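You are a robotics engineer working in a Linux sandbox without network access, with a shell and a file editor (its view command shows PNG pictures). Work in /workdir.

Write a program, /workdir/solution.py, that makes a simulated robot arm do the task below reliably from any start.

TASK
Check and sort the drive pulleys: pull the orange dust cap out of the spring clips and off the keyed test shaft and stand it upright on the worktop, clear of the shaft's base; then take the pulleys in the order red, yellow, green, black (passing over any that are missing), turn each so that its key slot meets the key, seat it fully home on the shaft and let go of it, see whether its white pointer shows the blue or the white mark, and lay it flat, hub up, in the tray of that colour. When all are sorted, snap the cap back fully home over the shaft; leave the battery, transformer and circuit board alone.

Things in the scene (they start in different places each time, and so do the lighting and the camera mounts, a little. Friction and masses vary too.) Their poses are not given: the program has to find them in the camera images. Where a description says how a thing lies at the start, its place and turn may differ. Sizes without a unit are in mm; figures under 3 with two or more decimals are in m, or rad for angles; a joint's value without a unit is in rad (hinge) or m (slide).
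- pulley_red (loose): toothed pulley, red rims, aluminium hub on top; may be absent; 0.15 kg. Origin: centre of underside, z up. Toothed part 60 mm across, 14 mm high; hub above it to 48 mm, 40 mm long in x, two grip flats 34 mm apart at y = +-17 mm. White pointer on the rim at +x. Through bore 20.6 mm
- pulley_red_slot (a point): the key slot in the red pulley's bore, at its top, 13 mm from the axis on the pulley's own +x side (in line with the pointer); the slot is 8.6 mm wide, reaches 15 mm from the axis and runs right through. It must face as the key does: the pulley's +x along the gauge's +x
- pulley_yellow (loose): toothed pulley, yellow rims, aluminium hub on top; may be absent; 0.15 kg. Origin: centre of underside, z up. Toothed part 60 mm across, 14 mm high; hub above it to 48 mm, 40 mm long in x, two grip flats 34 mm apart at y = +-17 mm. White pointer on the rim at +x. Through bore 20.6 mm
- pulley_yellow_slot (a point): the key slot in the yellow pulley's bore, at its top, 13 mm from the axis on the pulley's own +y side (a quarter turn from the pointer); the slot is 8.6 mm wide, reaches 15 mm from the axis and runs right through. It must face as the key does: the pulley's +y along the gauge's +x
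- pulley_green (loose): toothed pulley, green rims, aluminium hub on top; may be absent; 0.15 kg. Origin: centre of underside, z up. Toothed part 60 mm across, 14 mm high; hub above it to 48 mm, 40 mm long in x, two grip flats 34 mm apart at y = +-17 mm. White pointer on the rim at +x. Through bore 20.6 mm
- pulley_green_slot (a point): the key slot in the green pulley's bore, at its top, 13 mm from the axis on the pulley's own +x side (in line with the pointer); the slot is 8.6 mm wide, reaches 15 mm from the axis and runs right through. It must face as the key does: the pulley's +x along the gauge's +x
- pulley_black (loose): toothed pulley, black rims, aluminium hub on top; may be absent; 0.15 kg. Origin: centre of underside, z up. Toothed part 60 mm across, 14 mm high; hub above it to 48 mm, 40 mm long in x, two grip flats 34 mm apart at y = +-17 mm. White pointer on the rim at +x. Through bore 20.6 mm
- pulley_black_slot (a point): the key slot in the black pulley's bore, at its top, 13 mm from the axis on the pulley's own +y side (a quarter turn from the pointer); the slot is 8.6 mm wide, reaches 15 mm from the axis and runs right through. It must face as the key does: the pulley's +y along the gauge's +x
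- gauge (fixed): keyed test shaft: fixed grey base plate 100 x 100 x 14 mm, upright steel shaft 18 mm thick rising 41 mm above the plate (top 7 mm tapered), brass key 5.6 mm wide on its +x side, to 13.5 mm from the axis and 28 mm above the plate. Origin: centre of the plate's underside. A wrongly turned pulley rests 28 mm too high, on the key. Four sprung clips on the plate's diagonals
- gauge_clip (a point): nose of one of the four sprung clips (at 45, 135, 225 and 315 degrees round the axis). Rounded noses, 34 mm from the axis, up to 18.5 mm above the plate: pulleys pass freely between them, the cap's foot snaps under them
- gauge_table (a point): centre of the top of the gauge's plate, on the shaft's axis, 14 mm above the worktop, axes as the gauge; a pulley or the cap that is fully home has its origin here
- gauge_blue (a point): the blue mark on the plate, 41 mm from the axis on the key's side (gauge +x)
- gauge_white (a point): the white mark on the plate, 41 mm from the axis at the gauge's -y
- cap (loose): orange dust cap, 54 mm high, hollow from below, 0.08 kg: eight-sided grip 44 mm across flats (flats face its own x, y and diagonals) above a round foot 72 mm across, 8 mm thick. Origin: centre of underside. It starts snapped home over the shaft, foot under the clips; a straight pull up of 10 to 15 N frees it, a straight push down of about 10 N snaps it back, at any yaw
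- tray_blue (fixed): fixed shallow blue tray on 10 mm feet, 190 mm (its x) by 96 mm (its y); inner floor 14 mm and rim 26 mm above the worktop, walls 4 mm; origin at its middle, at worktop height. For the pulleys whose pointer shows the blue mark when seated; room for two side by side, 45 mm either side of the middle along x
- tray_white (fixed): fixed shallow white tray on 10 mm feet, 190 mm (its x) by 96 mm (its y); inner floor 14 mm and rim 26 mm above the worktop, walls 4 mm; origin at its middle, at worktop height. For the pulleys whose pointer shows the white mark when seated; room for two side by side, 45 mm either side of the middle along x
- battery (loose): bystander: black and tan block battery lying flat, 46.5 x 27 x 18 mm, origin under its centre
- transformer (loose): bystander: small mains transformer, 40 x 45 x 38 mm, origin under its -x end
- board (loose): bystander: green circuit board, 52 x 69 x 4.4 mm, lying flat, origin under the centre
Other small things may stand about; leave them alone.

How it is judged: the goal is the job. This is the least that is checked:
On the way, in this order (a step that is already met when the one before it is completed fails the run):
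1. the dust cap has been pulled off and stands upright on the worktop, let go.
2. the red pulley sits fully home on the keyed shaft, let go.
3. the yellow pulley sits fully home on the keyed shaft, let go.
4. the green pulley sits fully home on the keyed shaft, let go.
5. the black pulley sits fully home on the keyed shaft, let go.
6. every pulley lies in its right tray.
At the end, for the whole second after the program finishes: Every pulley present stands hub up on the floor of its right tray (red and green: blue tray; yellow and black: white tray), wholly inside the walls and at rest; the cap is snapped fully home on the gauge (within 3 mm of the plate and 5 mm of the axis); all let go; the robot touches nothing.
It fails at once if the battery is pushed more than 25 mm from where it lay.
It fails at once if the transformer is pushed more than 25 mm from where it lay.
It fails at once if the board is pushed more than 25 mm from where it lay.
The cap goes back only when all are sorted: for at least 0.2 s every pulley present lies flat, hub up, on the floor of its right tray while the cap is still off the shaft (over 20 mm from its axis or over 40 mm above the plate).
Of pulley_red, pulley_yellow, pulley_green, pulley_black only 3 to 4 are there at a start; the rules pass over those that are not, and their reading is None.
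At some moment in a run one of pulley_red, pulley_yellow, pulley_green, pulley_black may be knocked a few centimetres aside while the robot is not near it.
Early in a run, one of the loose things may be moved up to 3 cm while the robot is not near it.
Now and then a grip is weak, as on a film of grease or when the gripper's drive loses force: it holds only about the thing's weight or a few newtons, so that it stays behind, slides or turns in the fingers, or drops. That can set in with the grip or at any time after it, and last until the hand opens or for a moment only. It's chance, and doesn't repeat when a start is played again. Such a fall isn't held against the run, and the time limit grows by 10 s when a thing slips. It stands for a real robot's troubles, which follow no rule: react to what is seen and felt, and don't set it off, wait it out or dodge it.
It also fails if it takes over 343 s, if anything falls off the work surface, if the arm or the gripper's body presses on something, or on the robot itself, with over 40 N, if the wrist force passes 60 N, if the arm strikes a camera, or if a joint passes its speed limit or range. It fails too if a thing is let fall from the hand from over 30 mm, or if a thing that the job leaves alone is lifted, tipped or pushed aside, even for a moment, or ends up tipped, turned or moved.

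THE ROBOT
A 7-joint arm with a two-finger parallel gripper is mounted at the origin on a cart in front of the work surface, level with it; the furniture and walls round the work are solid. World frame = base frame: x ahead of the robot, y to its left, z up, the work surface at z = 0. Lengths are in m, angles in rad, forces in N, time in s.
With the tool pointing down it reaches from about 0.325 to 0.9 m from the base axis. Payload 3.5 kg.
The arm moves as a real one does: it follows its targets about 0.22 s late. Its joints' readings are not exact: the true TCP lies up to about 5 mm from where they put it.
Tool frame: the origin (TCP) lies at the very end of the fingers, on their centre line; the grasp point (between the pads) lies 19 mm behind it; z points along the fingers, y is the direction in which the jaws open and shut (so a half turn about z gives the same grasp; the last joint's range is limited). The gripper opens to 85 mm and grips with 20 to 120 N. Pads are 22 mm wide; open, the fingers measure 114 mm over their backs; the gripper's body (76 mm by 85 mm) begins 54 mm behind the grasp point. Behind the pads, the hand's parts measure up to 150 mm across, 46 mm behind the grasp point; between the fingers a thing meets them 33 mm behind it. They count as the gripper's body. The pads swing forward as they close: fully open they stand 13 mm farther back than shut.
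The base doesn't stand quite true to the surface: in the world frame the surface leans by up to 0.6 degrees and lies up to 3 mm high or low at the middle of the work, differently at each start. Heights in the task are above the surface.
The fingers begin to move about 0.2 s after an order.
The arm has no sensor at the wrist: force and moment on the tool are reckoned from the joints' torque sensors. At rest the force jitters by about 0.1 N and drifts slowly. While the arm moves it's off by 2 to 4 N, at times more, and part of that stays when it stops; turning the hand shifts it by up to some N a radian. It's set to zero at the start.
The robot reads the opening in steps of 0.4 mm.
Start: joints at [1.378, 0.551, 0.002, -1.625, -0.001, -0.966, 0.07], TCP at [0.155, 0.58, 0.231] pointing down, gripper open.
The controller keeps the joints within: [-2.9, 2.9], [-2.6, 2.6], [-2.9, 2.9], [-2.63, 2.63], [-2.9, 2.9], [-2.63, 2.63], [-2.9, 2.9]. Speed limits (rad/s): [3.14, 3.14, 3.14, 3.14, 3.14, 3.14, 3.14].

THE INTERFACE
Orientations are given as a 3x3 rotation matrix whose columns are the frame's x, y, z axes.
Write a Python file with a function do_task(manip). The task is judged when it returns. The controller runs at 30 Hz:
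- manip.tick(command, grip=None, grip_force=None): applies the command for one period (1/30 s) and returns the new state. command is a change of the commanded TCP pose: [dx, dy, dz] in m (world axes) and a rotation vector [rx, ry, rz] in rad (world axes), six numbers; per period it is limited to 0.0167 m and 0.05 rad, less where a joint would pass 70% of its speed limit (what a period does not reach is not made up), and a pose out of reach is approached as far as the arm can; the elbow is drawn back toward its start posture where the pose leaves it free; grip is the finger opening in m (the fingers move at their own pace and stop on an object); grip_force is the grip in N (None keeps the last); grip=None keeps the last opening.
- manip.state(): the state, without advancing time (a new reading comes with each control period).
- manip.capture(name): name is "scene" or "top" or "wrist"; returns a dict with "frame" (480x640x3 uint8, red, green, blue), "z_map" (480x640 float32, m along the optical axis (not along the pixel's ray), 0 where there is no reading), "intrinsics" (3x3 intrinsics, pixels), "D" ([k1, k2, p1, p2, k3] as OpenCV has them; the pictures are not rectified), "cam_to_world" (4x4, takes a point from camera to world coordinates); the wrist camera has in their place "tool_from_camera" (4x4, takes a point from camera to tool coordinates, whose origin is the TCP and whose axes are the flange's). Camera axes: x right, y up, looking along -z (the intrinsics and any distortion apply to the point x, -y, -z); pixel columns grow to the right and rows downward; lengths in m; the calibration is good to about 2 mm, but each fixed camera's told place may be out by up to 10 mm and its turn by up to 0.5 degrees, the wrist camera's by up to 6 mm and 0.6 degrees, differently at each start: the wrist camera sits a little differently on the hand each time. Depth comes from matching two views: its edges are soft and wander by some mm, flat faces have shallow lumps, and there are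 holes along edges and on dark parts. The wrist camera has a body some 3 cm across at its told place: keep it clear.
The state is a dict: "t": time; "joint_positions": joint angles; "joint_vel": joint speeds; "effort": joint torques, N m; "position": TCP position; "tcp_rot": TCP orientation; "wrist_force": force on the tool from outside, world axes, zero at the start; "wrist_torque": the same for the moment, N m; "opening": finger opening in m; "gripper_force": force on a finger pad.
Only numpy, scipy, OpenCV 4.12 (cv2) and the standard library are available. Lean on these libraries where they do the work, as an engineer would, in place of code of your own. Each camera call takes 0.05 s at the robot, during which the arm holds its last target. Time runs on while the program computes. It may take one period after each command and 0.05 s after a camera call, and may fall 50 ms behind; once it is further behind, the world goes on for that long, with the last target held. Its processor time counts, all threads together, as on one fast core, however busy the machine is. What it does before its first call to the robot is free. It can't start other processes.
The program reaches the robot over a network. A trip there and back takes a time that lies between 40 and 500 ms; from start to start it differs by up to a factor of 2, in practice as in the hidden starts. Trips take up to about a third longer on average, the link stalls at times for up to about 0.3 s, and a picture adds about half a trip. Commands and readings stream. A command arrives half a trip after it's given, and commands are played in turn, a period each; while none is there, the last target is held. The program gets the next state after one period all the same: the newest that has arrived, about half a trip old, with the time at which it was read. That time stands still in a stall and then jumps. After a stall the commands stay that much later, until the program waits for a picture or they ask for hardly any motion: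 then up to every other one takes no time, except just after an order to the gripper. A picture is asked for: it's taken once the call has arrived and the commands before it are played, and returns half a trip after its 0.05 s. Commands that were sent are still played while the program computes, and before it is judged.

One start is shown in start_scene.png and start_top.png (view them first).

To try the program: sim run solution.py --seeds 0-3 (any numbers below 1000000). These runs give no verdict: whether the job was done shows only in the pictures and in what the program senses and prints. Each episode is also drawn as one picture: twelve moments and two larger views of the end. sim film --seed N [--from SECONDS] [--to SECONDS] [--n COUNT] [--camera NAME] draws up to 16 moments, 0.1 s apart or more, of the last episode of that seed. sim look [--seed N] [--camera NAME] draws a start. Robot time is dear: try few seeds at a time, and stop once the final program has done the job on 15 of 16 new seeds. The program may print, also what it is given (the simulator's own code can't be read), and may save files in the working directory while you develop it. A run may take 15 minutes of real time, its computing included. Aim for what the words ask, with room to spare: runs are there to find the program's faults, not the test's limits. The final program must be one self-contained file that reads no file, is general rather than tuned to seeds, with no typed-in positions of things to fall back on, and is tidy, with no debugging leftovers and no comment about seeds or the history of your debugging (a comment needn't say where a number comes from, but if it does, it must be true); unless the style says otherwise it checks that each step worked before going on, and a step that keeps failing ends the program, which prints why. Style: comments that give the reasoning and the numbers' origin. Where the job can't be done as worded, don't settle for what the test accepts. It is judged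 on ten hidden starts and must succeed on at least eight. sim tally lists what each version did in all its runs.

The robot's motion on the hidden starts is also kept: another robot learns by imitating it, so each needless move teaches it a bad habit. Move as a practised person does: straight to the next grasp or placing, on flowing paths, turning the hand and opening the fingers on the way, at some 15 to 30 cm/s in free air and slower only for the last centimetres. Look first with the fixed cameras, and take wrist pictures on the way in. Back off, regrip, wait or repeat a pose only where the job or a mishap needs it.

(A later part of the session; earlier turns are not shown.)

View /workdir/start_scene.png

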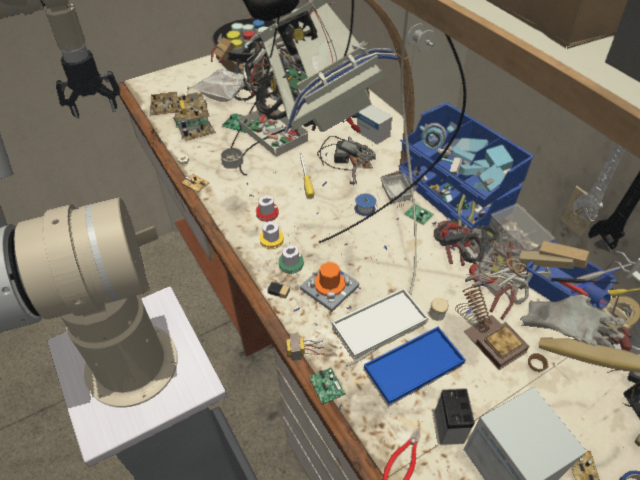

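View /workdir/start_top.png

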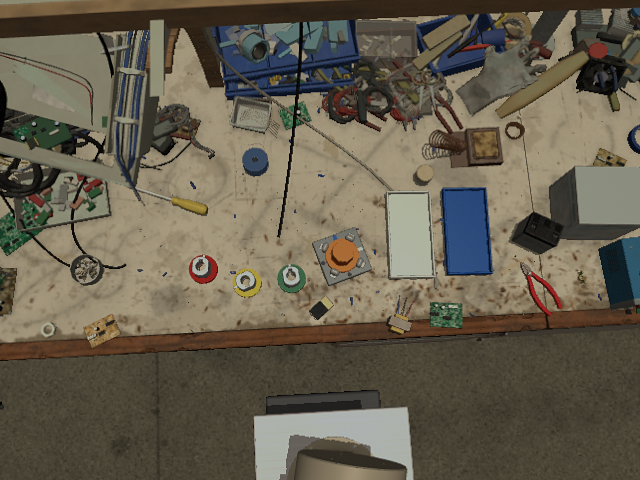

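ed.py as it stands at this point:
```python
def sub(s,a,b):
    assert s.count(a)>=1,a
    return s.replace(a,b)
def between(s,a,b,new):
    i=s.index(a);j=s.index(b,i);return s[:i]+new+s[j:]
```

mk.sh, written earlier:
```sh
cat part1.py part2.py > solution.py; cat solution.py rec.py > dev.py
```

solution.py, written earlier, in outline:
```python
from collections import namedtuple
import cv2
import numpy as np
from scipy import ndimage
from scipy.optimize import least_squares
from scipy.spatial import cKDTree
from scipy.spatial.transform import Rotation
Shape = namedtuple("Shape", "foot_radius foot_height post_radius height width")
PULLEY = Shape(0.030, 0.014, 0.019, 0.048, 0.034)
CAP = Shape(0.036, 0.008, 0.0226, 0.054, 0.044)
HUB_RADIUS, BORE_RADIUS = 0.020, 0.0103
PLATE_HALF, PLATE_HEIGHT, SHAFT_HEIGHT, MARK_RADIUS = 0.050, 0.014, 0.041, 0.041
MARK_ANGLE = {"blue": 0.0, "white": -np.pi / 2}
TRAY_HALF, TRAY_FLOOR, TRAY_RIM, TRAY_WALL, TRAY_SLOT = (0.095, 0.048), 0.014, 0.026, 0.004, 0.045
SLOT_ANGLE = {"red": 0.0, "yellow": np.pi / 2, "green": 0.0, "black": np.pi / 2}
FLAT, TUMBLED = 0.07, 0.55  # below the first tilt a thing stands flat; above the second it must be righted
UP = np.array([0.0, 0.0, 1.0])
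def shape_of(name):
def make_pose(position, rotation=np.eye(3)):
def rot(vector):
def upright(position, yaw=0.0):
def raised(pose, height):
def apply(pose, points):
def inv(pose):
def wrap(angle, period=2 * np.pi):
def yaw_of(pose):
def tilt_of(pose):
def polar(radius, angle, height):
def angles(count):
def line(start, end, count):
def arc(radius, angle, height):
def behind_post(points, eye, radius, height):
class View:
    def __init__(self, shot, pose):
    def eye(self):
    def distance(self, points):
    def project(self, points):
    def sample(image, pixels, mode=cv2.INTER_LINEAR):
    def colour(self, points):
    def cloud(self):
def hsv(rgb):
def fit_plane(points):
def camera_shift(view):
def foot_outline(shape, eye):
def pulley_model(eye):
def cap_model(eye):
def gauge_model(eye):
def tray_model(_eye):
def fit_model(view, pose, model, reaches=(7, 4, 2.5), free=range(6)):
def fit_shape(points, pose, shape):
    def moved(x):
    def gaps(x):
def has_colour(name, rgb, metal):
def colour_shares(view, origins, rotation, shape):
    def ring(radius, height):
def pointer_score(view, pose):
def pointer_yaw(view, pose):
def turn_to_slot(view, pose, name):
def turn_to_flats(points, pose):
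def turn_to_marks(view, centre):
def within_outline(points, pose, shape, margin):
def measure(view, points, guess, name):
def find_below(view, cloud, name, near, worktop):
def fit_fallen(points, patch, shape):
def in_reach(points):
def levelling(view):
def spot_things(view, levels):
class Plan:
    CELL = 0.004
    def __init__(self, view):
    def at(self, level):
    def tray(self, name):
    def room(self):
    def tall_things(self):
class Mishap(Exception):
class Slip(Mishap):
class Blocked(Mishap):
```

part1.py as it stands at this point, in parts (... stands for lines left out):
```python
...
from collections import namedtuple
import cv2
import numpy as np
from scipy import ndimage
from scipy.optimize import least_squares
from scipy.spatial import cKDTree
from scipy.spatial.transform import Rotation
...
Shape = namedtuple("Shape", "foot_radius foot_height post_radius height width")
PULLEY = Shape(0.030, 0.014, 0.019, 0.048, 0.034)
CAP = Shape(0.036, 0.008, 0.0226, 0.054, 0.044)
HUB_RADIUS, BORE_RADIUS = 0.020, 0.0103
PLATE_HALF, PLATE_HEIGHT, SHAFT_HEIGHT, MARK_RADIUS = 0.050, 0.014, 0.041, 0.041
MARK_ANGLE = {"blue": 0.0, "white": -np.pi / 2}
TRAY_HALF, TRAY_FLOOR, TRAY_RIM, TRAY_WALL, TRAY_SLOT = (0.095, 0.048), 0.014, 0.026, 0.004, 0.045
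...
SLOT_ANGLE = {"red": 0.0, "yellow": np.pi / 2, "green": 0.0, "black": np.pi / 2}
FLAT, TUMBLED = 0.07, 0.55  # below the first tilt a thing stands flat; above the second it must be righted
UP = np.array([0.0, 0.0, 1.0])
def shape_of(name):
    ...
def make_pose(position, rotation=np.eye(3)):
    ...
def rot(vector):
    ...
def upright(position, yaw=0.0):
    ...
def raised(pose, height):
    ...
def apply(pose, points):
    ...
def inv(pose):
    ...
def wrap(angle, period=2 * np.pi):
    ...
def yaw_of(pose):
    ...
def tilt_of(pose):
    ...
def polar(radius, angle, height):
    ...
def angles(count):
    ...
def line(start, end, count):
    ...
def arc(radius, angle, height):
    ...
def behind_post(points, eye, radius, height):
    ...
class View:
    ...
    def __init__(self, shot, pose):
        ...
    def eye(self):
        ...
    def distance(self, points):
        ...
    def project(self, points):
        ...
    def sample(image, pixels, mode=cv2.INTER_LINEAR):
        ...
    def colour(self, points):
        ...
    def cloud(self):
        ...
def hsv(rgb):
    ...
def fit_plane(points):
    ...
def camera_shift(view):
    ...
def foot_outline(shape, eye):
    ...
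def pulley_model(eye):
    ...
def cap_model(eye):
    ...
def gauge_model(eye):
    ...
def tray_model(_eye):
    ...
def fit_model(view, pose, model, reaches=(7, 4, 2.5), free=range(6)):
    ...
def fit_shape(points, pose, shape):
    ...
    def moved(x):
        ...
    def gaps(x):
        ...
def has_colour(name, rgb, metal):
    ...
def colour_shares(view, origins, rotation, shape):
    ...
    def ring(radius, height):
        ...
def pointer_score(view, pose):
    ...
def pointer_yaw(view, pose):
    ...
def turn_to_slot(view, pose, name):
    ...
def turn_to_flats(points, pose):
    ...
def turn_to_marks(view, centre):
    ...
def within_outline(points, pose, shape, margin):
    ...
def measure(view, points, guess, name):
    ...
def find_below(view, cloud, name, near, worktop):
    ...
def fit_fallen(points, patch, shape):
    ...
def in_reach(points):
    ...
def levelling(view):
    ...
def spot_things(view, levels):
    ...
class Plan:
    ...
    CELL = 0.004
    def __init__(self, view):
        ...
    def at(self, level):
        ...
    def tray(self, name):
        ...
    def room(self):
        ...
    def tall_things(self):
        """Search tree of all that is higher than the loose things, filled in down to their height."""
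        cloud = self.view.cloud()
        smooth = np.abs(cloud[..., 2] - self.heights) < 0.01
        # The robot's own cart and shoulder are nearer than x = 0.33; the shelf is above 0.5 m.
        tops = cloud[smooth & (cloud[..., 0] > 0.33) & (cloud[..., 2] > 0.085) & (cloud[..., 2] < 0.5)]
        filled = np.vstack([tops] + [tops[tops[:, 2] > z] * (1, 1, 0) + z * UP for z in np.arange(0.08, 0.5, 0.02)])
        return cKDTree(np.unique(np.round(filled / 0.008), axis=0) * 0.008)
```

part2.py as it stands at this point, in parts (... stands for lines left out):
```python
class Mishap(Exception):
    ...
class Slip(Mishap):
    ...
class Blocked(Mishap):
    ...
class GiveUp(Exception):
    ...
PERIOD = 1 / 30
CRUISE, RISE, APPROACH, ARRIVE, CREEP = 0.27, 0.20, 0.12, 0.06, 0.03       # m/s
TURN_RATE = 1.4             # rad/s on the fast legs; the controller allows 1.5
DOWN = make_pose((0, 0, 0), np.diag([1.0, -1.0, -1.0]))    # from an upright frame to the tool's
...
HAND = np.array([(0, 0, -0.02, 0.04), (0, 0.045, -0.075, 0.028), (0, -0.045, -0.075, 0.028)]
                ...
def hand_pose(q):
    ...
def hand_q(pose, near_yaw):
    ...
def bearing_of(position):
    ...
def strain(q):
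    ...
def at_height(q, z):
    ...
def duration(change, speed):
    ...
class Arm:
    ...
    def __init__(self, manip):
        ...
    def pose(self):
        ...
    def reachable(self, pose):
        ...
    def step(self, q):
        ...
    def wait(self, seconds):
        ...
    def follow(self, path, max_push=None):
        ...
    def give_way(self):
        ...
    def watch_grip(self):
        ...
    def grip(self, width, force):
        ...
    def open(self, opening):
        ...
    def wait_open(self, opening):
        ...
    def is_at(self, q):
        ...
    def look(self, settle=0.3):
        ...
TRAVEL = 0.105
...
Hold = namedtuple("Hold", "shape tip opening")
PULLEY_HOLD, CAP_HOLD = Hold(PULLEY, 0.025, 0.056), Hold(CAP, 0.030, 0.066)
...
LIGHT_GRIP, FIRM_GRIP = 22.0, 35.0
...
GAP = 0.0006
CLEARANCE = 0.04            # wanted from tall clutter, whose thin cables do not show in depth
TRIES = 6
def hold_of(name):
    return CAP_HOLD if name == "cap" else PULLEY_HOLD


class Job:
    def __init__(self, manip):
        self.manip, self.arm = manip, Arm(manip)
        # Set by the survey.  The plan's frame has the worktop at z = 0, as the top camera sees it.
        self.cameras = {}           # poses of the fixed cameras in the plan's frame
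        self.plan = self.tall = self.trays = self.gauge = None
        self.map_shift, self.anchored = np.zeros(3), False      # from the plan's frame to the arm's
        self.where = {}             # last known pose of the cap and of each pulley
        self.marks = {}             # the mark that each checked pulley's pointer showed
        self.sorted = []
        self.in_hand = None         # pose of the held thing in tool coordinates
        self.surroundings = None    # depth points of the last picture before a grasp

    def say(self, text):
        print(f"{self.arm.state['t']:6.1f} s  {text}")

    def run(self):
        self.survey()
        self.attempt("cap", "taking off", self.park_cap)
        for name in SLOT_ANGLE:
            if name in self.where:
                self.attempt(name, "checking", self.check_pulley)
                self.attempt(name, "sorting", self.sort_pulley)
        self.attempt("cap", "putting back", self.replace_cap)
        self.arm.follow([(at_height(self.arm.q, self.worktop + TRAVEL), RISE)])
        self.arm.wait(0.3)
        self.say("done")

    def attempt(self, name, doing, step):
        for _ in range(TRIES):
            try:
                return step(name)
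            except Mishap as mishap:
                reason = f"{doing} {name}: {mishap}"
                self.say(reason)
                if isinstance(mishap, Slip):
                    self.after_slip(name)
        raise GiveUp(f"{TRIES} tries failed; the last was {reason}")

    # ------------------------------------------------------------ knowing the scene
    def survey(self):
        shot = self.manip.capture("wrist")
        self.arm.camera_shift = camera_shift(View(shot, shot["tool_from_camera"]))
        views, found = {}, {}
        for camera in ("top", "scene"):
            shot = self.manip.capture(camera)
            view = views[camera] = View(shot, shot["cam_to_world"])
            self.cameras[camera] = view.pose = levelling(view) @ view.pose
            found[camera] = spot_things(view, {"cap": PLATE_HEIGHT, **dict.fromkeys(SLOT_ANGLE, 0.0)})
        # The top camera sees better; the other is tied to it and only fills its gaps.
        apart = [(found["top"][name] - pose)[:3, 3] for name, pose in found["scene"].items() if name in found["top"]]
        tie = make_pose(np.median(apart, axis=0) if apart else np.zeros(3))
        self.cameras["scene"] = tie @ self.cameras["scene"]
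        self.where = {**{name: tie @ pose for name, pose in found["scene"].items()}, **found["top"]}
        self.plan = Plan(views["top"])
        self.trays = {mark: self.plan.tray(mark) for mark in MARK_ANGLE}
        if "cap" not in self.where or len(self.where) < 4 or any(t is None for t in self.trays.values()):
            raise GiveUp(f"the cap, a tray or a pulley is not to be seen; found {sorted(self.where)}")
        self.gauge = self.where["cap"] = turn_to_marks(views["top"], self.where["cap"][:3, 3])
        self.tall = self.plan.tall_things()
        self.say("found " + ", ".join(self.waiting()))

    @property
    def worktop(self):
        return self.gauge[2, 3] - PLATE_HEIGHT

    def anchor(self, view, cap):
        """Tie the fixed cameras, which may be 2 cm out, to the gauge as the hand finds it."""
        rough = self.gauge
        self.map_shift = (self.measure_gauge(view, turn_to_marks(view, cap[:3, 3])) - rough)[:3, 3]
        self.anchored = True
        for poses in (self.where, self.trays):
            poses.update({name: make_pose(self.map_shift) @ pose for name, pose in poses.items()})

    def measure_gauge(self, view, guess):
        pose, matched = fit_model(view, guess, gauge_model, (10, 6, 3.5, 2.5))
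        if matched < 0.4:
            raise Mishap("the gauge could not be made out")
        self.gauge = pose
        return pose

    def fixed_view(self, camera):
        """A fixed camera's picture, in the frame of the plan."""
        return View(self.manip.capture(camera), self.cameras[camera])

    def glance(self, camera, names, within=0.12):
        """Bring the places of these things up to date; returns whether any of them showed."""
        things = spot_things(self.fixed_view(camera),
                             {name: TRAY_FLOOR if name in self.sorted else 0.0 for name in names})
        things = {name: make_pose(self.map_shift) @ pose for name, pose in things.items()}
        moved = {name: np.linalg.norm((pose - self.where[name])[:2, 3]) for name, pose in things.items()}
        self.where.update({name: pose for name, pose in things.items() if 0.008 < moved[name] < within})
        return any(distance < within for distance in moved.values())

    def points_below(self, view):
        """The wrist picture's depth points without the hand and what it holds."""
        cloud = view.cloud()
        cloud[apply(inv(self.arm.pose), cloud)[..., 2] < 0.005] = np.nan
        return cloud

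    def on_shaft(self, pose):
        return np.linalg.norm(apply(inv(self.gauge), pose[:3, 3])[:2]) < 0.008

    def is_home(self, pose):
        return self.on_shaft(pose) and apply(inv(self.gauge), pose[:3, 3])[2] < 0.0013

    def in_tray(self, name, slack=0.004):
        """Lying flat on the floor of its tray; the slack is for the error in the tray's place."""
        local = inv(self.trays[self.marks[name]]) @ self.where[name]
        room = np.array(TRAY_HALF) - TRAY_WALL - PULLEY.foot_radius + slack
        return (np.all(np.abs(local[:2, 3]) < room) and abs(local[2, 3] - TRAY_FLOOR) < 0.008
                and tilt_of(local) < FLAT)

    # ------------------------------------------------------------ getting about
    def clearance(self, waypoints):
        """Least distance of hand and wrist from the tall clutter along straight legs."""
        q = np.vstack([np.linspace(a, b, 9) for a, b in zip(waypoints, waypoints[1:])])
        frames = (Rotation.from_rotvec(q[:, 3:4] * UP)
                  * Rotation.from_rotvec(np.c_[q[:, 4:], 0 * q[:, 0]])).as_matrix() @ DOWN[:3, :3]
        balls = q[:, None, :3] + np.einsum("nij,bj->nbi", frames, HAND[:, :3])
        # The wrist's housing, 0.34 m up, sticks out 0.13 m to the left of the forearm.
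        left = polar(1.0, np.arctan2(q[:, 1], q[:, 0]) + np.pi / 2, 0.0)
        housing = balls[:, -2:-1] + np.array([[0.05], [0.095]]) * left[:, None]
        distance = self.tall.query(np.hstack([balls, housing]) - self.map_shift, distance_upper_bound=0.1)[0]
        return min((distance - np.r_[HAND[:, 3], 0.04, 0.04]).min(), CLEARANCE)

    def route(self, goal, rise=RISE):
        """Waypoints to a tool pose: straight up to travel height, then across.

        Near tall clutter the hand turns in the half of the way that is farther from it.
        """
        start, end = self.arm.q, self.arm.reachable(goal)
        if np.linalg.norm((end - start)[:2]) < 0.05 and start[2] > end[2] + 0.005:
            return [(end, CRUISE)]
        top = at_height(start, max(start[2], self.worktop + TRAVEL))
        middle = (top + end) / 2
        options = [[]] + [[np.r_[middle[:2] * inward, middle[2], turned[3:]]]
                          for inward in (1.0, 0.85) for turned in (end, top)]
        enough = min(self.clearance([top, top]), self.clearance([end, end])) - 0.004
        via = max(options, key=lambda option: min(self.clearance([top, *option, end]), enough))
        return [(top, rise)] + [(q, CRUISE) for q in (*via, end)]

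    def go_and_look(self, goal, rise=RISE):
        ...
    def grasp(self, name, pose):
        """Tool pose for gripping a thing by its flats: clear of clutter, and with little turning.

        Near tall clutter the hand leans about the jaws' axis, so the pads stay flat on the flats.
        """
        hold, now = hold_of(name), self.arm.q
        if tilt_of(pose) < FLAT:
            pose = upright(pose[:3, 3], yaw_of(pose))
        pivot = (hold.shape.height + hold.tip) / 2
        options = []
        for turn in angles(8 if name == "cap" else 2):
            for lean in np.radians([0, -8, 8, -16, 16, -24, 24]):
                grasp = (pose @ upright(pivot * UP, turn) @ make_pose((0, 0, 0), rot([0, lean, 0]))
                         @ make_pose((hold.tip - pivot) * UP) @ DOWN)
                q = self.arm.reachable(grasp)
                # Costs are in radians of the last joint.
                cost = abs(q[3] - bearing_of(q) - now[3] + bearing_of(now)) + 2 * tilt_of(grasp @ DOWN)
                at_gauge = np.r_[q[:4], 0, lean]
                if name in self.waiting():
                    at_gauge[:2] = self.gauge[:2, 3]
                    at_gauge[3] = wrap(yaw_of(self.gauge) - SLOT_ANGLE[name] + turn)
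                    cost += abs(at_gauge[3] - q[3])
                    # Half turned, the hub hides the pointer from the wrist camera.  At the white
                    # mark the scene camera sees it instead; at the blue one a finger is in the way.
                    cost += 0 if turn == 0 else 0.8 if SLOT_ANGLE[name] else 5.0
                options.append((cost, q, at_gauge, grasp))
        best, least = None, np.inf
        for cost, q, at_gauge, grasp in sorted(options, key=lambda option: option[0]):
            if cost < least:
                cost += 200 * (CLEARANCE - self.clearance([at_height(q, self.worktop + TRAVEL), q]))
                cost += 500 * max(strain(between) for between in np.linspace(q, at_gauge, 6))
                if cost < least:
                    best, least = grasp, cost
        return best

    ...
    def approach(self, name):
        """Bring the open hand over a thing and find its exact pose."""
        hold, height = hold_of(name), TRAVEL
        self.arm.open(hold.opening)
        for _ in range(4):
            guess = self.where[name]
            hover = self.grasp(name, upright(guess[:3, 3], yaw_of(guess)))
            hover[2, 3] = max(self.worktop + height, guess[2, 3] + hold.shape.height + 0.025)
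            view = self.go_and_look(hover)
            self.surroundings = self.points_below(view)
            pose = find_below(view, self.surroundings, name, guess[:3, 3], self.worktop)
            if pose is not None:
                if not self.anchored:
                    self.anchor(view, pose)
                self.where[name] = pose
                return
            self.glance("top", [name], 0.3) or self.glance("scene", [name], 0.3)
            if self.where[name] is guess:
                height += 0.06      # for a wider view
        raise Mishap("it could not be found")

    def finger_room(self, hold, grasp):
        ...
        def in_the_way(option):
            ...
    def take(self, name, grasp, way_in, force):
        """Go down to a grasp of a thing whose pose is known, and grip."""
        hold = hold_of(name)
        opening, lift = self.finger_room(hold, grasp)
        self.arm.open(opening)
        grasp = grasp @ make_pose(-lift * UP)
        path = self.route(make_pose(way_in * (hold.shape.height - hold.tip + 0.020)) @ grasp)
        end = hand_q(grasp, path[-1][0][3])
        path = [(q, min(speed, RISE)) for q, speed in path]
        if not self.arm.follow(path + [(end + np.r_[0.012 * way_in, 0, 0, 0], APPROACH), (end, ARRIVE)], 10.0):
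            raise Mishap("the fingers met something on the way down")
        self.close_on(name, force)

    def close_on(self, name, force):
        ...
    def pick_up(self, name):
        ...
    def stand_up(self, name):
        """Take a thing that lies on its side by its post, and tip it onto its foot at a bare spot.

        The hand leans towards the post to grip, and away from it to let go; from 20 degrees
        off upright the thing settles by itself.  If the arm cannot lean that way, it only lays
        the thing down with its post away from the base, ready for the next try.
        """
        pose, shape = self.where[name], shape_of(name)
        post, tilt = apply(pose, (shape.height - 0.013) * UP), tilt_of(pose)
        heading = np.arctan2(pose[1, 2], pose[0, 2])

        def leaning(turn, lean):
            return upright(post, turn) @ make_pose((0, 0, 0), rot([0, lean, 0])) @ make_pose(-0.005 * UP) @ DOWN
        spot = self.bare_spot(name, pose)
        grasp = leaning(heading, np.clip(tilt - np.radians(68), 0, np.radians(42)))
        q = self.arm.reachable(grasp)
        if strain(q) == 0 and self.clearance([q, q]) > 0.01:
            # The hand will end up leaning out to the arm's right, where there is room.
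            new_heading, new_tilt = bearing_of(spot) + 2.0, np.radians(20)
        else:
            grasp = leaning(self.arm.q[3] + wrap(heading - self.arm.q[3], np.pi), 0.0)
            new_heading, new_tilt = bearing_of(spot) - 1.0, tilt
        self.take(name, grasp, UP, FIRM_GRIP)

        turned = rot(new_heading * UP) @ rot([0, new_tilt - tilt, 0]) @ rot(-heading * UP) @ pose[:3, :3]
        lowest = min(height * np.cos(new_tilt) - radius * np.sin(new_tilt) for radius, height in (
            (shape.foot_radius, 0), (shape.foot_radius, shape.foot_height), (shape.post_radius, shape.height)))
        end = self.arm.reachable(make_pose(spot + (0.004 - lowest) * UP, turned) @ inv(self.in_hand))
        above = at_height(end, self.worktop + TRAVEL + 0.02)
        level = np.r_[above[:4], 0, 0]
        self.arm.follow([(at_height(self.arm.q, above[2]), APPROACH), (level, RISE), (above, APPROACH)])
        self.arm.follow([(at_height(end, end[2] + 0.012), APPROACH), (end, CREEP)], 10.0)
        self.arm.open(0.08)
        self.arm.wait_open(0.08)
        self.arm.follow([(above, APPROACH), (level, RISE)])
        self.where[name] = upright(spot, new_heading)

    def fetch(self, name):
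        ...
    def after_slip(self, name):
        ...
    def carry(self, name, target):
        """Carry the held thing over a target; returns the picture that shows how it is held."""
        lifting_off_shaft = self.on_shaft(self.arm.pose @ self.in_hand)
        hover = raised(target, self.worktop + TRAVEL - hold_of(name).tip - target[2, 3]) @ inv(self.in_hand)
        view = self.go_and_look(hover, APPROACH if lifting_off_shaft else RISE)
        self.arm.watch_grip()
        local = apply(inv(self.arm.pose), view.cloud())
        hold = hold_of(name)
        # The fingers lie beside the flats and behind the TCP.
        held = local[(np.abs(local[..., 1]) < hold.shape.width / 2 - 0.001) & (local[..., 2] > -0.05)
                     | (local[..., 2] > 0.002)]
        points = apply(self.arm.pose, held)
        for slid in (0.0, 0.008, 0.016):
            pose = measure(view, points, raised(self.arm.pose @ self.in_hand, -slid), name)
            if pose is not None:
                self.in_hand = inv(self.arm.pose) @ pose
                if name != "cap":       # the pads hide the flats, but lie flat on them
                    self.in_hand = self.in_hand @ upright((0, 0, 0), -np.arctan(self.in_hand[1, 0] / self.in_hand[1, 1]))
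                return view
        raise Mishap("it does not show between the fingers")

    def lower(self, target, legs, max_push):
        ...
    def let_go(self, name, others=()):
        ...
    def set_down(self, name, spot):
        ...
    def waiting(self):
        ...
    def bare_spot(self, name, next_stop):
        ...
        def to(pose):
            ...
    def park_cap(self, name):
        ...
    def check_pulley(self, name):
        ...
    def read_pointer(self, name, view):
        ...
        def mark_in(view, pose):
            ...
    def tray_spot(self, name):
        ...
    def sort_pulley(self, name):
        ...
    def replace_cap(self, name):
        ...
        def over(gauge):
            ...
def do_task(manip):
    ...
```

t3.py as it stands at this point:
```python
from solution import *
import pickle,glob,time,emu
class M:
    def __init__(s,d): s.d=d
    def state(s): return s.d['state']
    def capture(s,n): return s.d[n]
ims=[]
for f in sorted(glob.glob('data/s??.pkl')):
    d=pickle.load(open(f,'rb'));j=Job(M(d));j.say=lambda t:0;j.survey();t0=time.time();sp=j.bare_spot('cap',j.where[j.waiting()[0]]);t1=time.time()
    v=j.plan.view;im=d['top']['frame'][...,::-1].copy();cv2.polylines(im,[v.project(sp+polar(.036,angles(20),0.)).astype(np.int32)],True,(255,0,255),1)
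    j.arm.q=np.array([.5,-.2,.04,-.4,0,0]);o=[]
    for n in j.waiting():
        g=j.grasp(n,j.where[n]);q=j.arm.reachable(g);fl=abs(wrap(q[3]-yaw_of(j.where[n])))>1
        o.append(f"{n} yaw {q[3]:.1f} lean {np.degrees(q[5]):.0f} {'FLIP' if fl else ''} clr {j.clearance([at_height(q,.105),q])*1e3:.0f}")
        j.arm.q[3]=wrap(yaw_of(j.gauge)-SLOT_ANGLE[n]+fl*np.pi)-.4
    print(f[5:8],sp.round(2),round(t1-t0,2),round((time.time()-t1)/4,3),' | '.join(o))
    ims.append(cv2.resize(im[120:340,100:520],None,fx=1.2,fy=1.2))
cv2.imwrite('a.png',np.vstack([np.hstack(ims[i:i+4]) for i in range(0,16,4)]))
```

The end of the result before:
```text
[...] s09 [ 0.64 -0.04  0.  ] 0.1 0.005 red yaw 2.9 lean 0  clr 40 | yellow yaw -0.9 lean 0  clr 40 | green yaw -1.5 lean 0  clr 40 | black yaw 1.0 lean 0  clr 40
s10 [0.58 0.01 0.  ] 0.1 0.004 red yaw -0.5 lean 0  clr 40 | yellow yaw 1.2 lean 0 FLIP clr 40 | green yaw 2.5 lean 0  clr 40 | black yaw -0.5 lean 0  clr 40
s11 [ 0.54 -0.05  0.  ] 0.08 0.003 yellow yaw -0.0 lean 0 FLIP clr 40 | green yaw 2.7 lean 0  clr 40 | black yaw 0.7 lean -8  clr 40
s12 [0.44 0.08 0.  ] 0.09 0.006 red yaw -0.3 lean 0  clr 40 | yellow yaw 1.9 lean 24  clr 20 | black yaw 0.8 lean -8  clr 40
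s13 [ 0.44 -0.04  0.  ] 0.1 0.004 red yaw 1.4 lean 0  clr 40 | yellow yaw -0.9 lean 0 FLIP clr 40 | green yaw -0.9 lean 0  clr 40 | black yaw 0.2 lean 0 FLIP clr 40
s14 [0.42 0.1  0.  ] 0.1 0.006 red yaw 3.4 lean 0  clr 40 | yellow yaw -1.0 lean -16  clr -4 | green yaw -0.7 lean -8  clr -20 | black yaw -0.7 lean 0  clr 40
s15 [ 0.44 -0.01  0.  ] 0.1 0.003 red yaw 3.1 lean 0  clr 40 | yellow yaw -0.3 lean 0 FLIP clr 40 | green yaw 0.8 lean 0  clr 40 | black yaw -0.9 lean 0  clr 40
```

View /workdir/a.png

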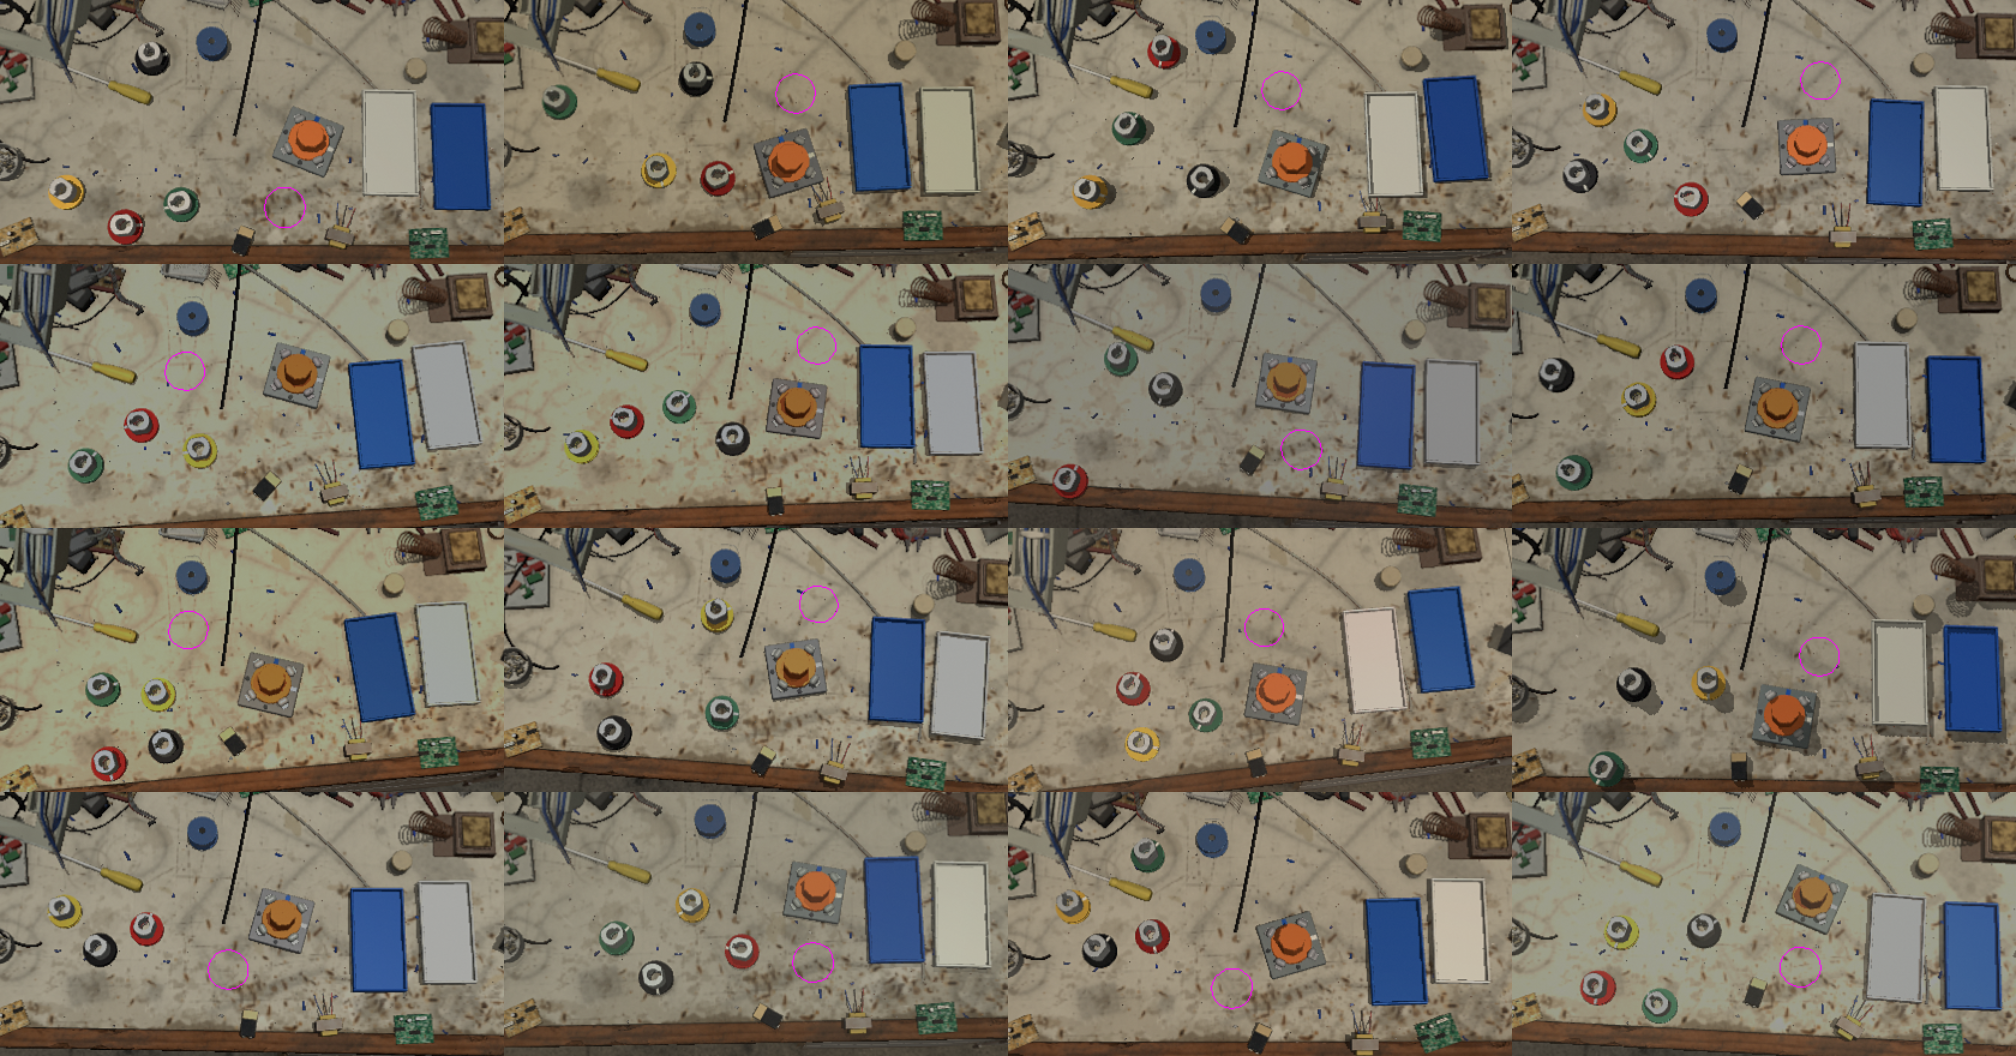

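```bash
cd /workdir; cat > t4.py <<'E'
from solution import *
import pickle
class M:
    def __init__(s,d): s.d=d
    def state(s): return s.d['state']
    def capture(s,n): return s.d[n]
ims=[]
for k,n in((14,'green'),(14,'yellow'),(1,'green'),(6,'green')):
    d=pickle.load(open(f'data/s{k:02d}.pkl','rb'));j=Job(M(d));j.say=lambda t:0;j.survey();p=j.where[n];print(k,n)
    for turn in(0,np.pi):
        o=[]
        for lean in np.radians([-24,-16,-8,0,8,16,24]):
            q=j.arm.reachable(p@upright(.0365*UP,turn)@make_pose((0,0,0),rot([0,lean,0]))@make_pose(-.0115*UP)@DOWN);g=np.r_[j.gauge[:2,3],q[2],wrap(yaw_of(j.gauge)-SLOT_ANGLE[n]+turn),0,lean]
            o.append('%4.0f/%.2f'%(j.clearance([at_height(q,.105),q])*1e3,max(strain(b) for b in np.linspace(q,g,6))))
        print('  ',*o)
    im=np.full((480,480,3),255,np.uint8);T=j.tall.data;T=T[np.argsort(T[:,2])];cm=cv2.applyColorMap(np.arange(256,dtype=np.uint8)[None],cv2.COLORMAP_TURBO)[0]
    U=lambda P:(int((.6-P[1])*800),int((.95-P[0])*800))
    for P in T: cv2.circle(im,U(P),3,cm[int(P[2]/.51*255)].tolist(),-1)
    cv2.circle(im,U(p[:3,3]),24,(0,0,0));cv2.line(im,U(p[:3,3]),U(apply(p,np.array([.08,0,0]))),(0,0,0));ims.append(im)
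cv2.imwrite('a.png',np.hstack(ims))
E
python3 t4.py
```

View /workdir/a.png

```text
14 green
    -18/0.42  -19/0.16  -20/0.00  -24/0.00  -30/0.00  -26/0.00  -23/0.00
    -23/0.21  -26/0.03  -30/0.03  -24/0.00  -20/0.03  -19/0.16  -18/0.42
14 yellow
     -3/0.00   -4/0.00   -8/0.00  -15/0.00  -24/0.00  -34/0.00  -33/0.00
    -33/0.00  -34/0.00  -24/0.00  -15/0.00   -8/0.00   -4/0.00   -3/0.00
1 green
     -6/0.58   -9/0.30  -22/0.04  -21/0.00  -24/0.00  -25/0.00  -35/0.00
    -35/0.19  -25/0.19  -24/0.19  -21/0.00  -13/0.19   -4/0.30    4/0.58
6 green
     29/0.38    8/0.11  -12/0.00  -19/0.00  -21/0.00  -21/0.00  -32/0.00
    -32/0.25  -10/0.25   15/0.25   35/0.00   39/0.25   40/0.25   40/0.38
```

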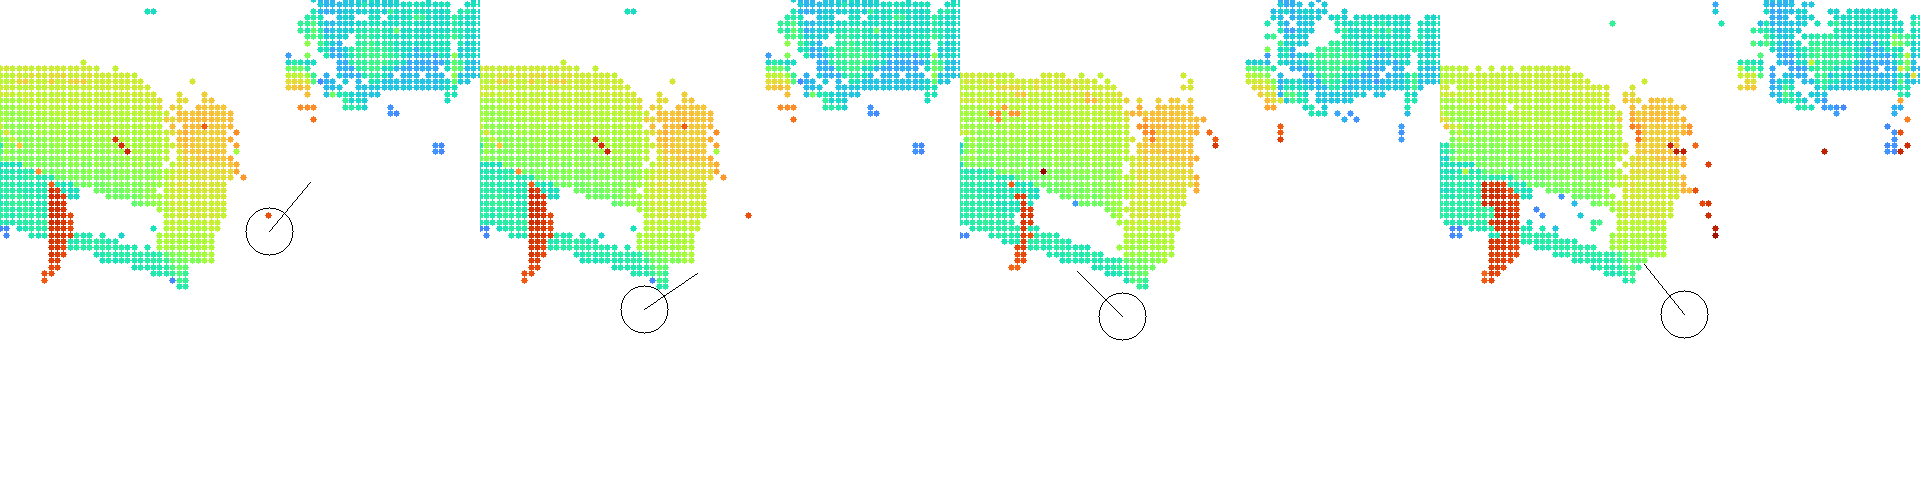

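```bash
cd /workdir; python3 - <<'E'
from ed import *
s=open('part1.py').read()
s=sub(s,'''        smooth = np.abs(cloud[..., 2] - self.heights) < 0.01
''','''        # Depth smears across edges, which would put points in thin air.
        smooth = cv2.morphologyEx(self.heights, cv2.MORPH_GRADIENT, np.ones((3, 3), np.uint8)) < 0.06
''')
s=sub(s,"cloud[smooth & (cloud[..., 0] > 0.33)","cloud[smooth & (np.abs(cloud[..., 2] - self.heights) < 0.02) & (cloud[..., 0] > 0.33)\n                    ")
open('part1.py','w').write(s)
s=open('part2.py').read()
s=between(s,"    def clearance(","        frames = (",'''    def crowding(self, *legs):
        """Clearance from tall clutter that is lacking along straight (from q, to q) legs.

        The hand, the wrist's housing and the camera, which needs a free view, count separately.
        """
        q = np.vstack([np.linspace(start, end, 9) for start, end in legs])
''')
s=sub(s,'''        return min((distance - np.r_[HAND[:, 3], 0.04, 0.04]).min(), CLEARANCE)
''','''        lacking = np.maximum(CLEARANCE + np.r_[HAND[:, 3], 0.04, 0.04] - distance, 0)
        return lacking[:, :-3].max() + lacking[:, -3].max() + lacking[:, -2:].max()
''')
s=between(s,"        enough = min(self.clearance","        return [(top, rise)]",'''        unavoidable = self.crowding((top, top), (end, end)) + 0.015
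        via = min(options, key=lambda via: max(self.crowding(*zip([top, *via], [*via, end])), unavoidable))
''')
s=sub(s,"cost += 200 * (CLEARANCE - self.clearance([at_height(q, self.worktop + TRAVEL), q]))","cost += 150 * self.crowding((at_height(q, self.worktop + TRAVEL), q))")
s=sub(s,"self.clearance([q, q]) > 0.01","self.crowding((q, q)) < 0.03")
s=sub(s,"else 5.0","else 2.5")
s=between(s,"        hold, height = hold_of(name), TRAVEL","            view = self.go_and_look(hover)\n            self.surr",'''        hold = hold_of(name)
        self.arm.open(hold.opening)
        # If it does not show: a wider view, and at last a view from the other side.
        for higher, turn in ((0.0, 0.0), (0.08, 0.0), (0.17, 0.0), (0.0, np.pi)):
            guess = upright(self.where[name][:3, 3], yaw_of(self.where[name]))
            hover = guess @ upright((0, 0, 0), turn) @ inv(guess) @ self.grasp(name, guess)
            hover[2, 3] = max(self.worktop + TRAVEL, guess[2, 3] + hold.shape.height + 0.025) + higher
''')
s=sub(s,'''            if self.where[name] is guess:
                height += 0.06      # for a wider view
''','')
open('part2.py','w').write(s)
s=open('t3.py').read().replace("clr {j.clearance([at_height(q,.105),q])*1e3:.0f}","crowd {j.crowding((at_height(q,.105),q))*1e3:.0f}");open('t3.py','w').write(s)
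E
sh mk.sh; OMP_NUM_THREADS=1 python3 t3.py; cat dev.py drop_tail.py > drop.py; sim run drop.py --seeds 7,12
```

```text
s00 [0.4 0.  0. ] 0.11 0.005 red yaw -1.5 lean 0  crowd 0 | yellow yaw 1.0 lean 0  crowd 0 | green yaw 1.8 lean 0  crowd 0 | black yaw -1.3 lean 16  crowd 5
s01 [ 0.56 -0.03  0.  ] 0.1 0.006 red yaw -1.2 lean 0  crowd 0 | yellow yaw 0.2 lean 0 FLIP crowd 0 | green yaw -2.4 lean 0 FLIP crowd 56 | black yaw -1.6 lean 0  crowd 0
s02 [0.6 0.  0. ] 0.11 0.006 red yaw 2.9 lean 0  crowd 18 | yellow yaw 1.3 lean 0 FLIP crowd 0 | green yaw -0.6 lean -8  crowd 0 | black yaw -0.8 lean 0 FLIP crowd 0
s03 [ 0.61 -0.06  0.  ] 0.1 0.005 red yaw 1.4 lean 0  crowd 0 | yellow yaw -2.4 lean 0 FLIP crowd 22 | green yaw -2.4 lean 0  crowd 0 | black yaw 0.5 lean 0 FLIP crowd 0
s04 [0.59 0.15 0.  ] 0.09 0.003 red yaw 1.6 lean 0  crowd 0 | yellow yaw -1.5 lean 0 FLIP crowd 0 | green yaw -0.7 lean 0  crowd 0
s05 [ 0.62 -0.08  0.  ] 0.1 0.003 red yaw 1.3 lean 0  crowd 0 | yellow yaw 0.9 lean 0  crowd 0 | green yaw -0.7 lean 0  crowd 0 | black yaw 1.7 lean 0  crowd 0
s06 [ 0.41 -0.04  0.  ] 0.08 0.003 red yaw -0.3 lean 0  crowd 0 | green yaw 0.7 lean -8  crowd 52 | black yaw -0.3 lean 0 FLIP crowd 0
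s07 [ 0.6  -0.05  0.  ] 0.09 0.005 red yaw 0.3 lean 0  crowd 0 | yellow yaw -1.2 lean 0 FLIP crowd 0 | green yaw 1.1 lean 0  crowd 0 | black yaw 2.8 lean 8  crowd 16
s08 [0.59 0.14 0.  ] 0.1 0.003 red yaw 0.2 lean 0 FLIP crowd 0 | yellow yaw 0.5 lean 0  crowd 0 | green yaw -1.3 lean 0  crowd 0 | black yaw 0.3 lean 0  crowd 0
s09 [ 0.64 -0.04  0.  ] 0.1 0.004 red yaw 2.9 lean 0  crowd 0 | yellow yaw -0.9 lean 0  crowd 0 | green yaw -1.5 lean 0  crowd 0 | black yaw 1.0 lean 0  crowd 0
s10 [0.58 0.01 0.  ] 0.1 0.003 red yaw -0.5 lean 0  crowd 0 | yellow yaw 1.2 lean 0 FLIP crowd 0 | green yaw 2.5 lean 0  crowd 0 | black yaw -0.5 lean 0  crowd 0
s11 [ 0.54 -0.05  0.  ] 0.08 0.003 yellow yaw -0.0 lean 0 FLIP crowd 0 | green yaw 2.7 lean 0  crowd 0 | black yaw 0.7 lean -8  crowd 0
s12 [0.44 0.08 0.  ] 0.08 0.005 red yaw -0.3 lean 0  crowd 0 | yellow yaw 1.9 lean 24  crowd 20 | black yaw 0.8 lean -8  crowd 0
s13 [ 0.44 -0.04  0.  ] 0.1 0.003 red yaw 1.4 lean 0  crowd 0 | yellow yaw -0.9 lean 0 FLIP crowd 0 | green yaw 2.2 lean 0 FLIP crowd 0 | black yaw 3.3 lean 0  crowd 0
s14 [0.42 0.1  0.  ] 0.11 0.007 red yaw 0.2 lean 0 FLIP crowd 0 | yellow yaw -1.0 lean -24  crowd 58 | green yaw -0.7 lean 0  crowd 45 | black yaw -0.7 lean 0  crowd 0
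s15 [ 0.44 -0.01  0.  ] 0.1 0.004 red yaw 3.1 lean 0  crowd 0 | yellow yaw -0.3 lean 0 FLIP crowd 0 | green yaw 0.8 lean 0  crowd 0 | black yaw -0.9 lean 0  crowd 0
seed 7: ran (44.5 s, 1.57 s of it while the program computed)
  peaks (forces smoothed over 0.04 s; joint_speed as a share of its limit): {'wrist_N': 9.18, 'joint_speed': 0.39}
  printed:
    id 2099560
       0.0 s  found red, yellow, green, black
      10.7 s  cap off and standing on the worktop
      16.4 s  DROP a
      17.0 s  checking red: it slipped out of the fingers
      27.7 s  checking red: it lay on its side and had to be turned
      31.3 s  checking red: the fingers hold with 0 N at 32 mm
      35.5 s  checking red: the fingers hold with 0 N at 32 mm
      39.3 s  checking red: the fingers hold with 0 N at 32 mm
      43.0 s  checking red: the fingers hold with 0 N at 32 mm
    Stopped: 6 tries failed; the last was checking red: the fingers hold with 0 N at 32 mm
seed 12: ran (42.0 s, 1.4 s of it while the program computed)
  peaks (forces smoothed over 0.04 s; joint_speed as a share of its limit): {'wrist_N': 10.71, 'joint_speed': 0.4}
  printed:
    id 1880856
       0.0 s  found red, yellow, black
      11.7 s  cap off and standing on the worktop
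      17.0 s  DROP a
      17.7 s  checking red: it slipped out of the fingers
      22.9 s  checking red: the fingers hold with 0 N at 33 mm
      29.3 s  checking red: the fingers hold with 0 N at 33 mm
      33.4 s  checking red: the fingers hold with 0 N at 33 mm
      36.8 s  checking red: the fingers hold with 0 N at 33 mm
      40.4 s  checking red: the fingers hold with 0 N at 33 mm
    Stopped: 6 tries failed; the last was checking red: the fingers hold with 0 N at 33 mm
seed 7 drawn, picture: /workdir/pics/film_30_7.png
seed 12 drawn, picture: /workdir/pics/film_30_12.png
2 run
```

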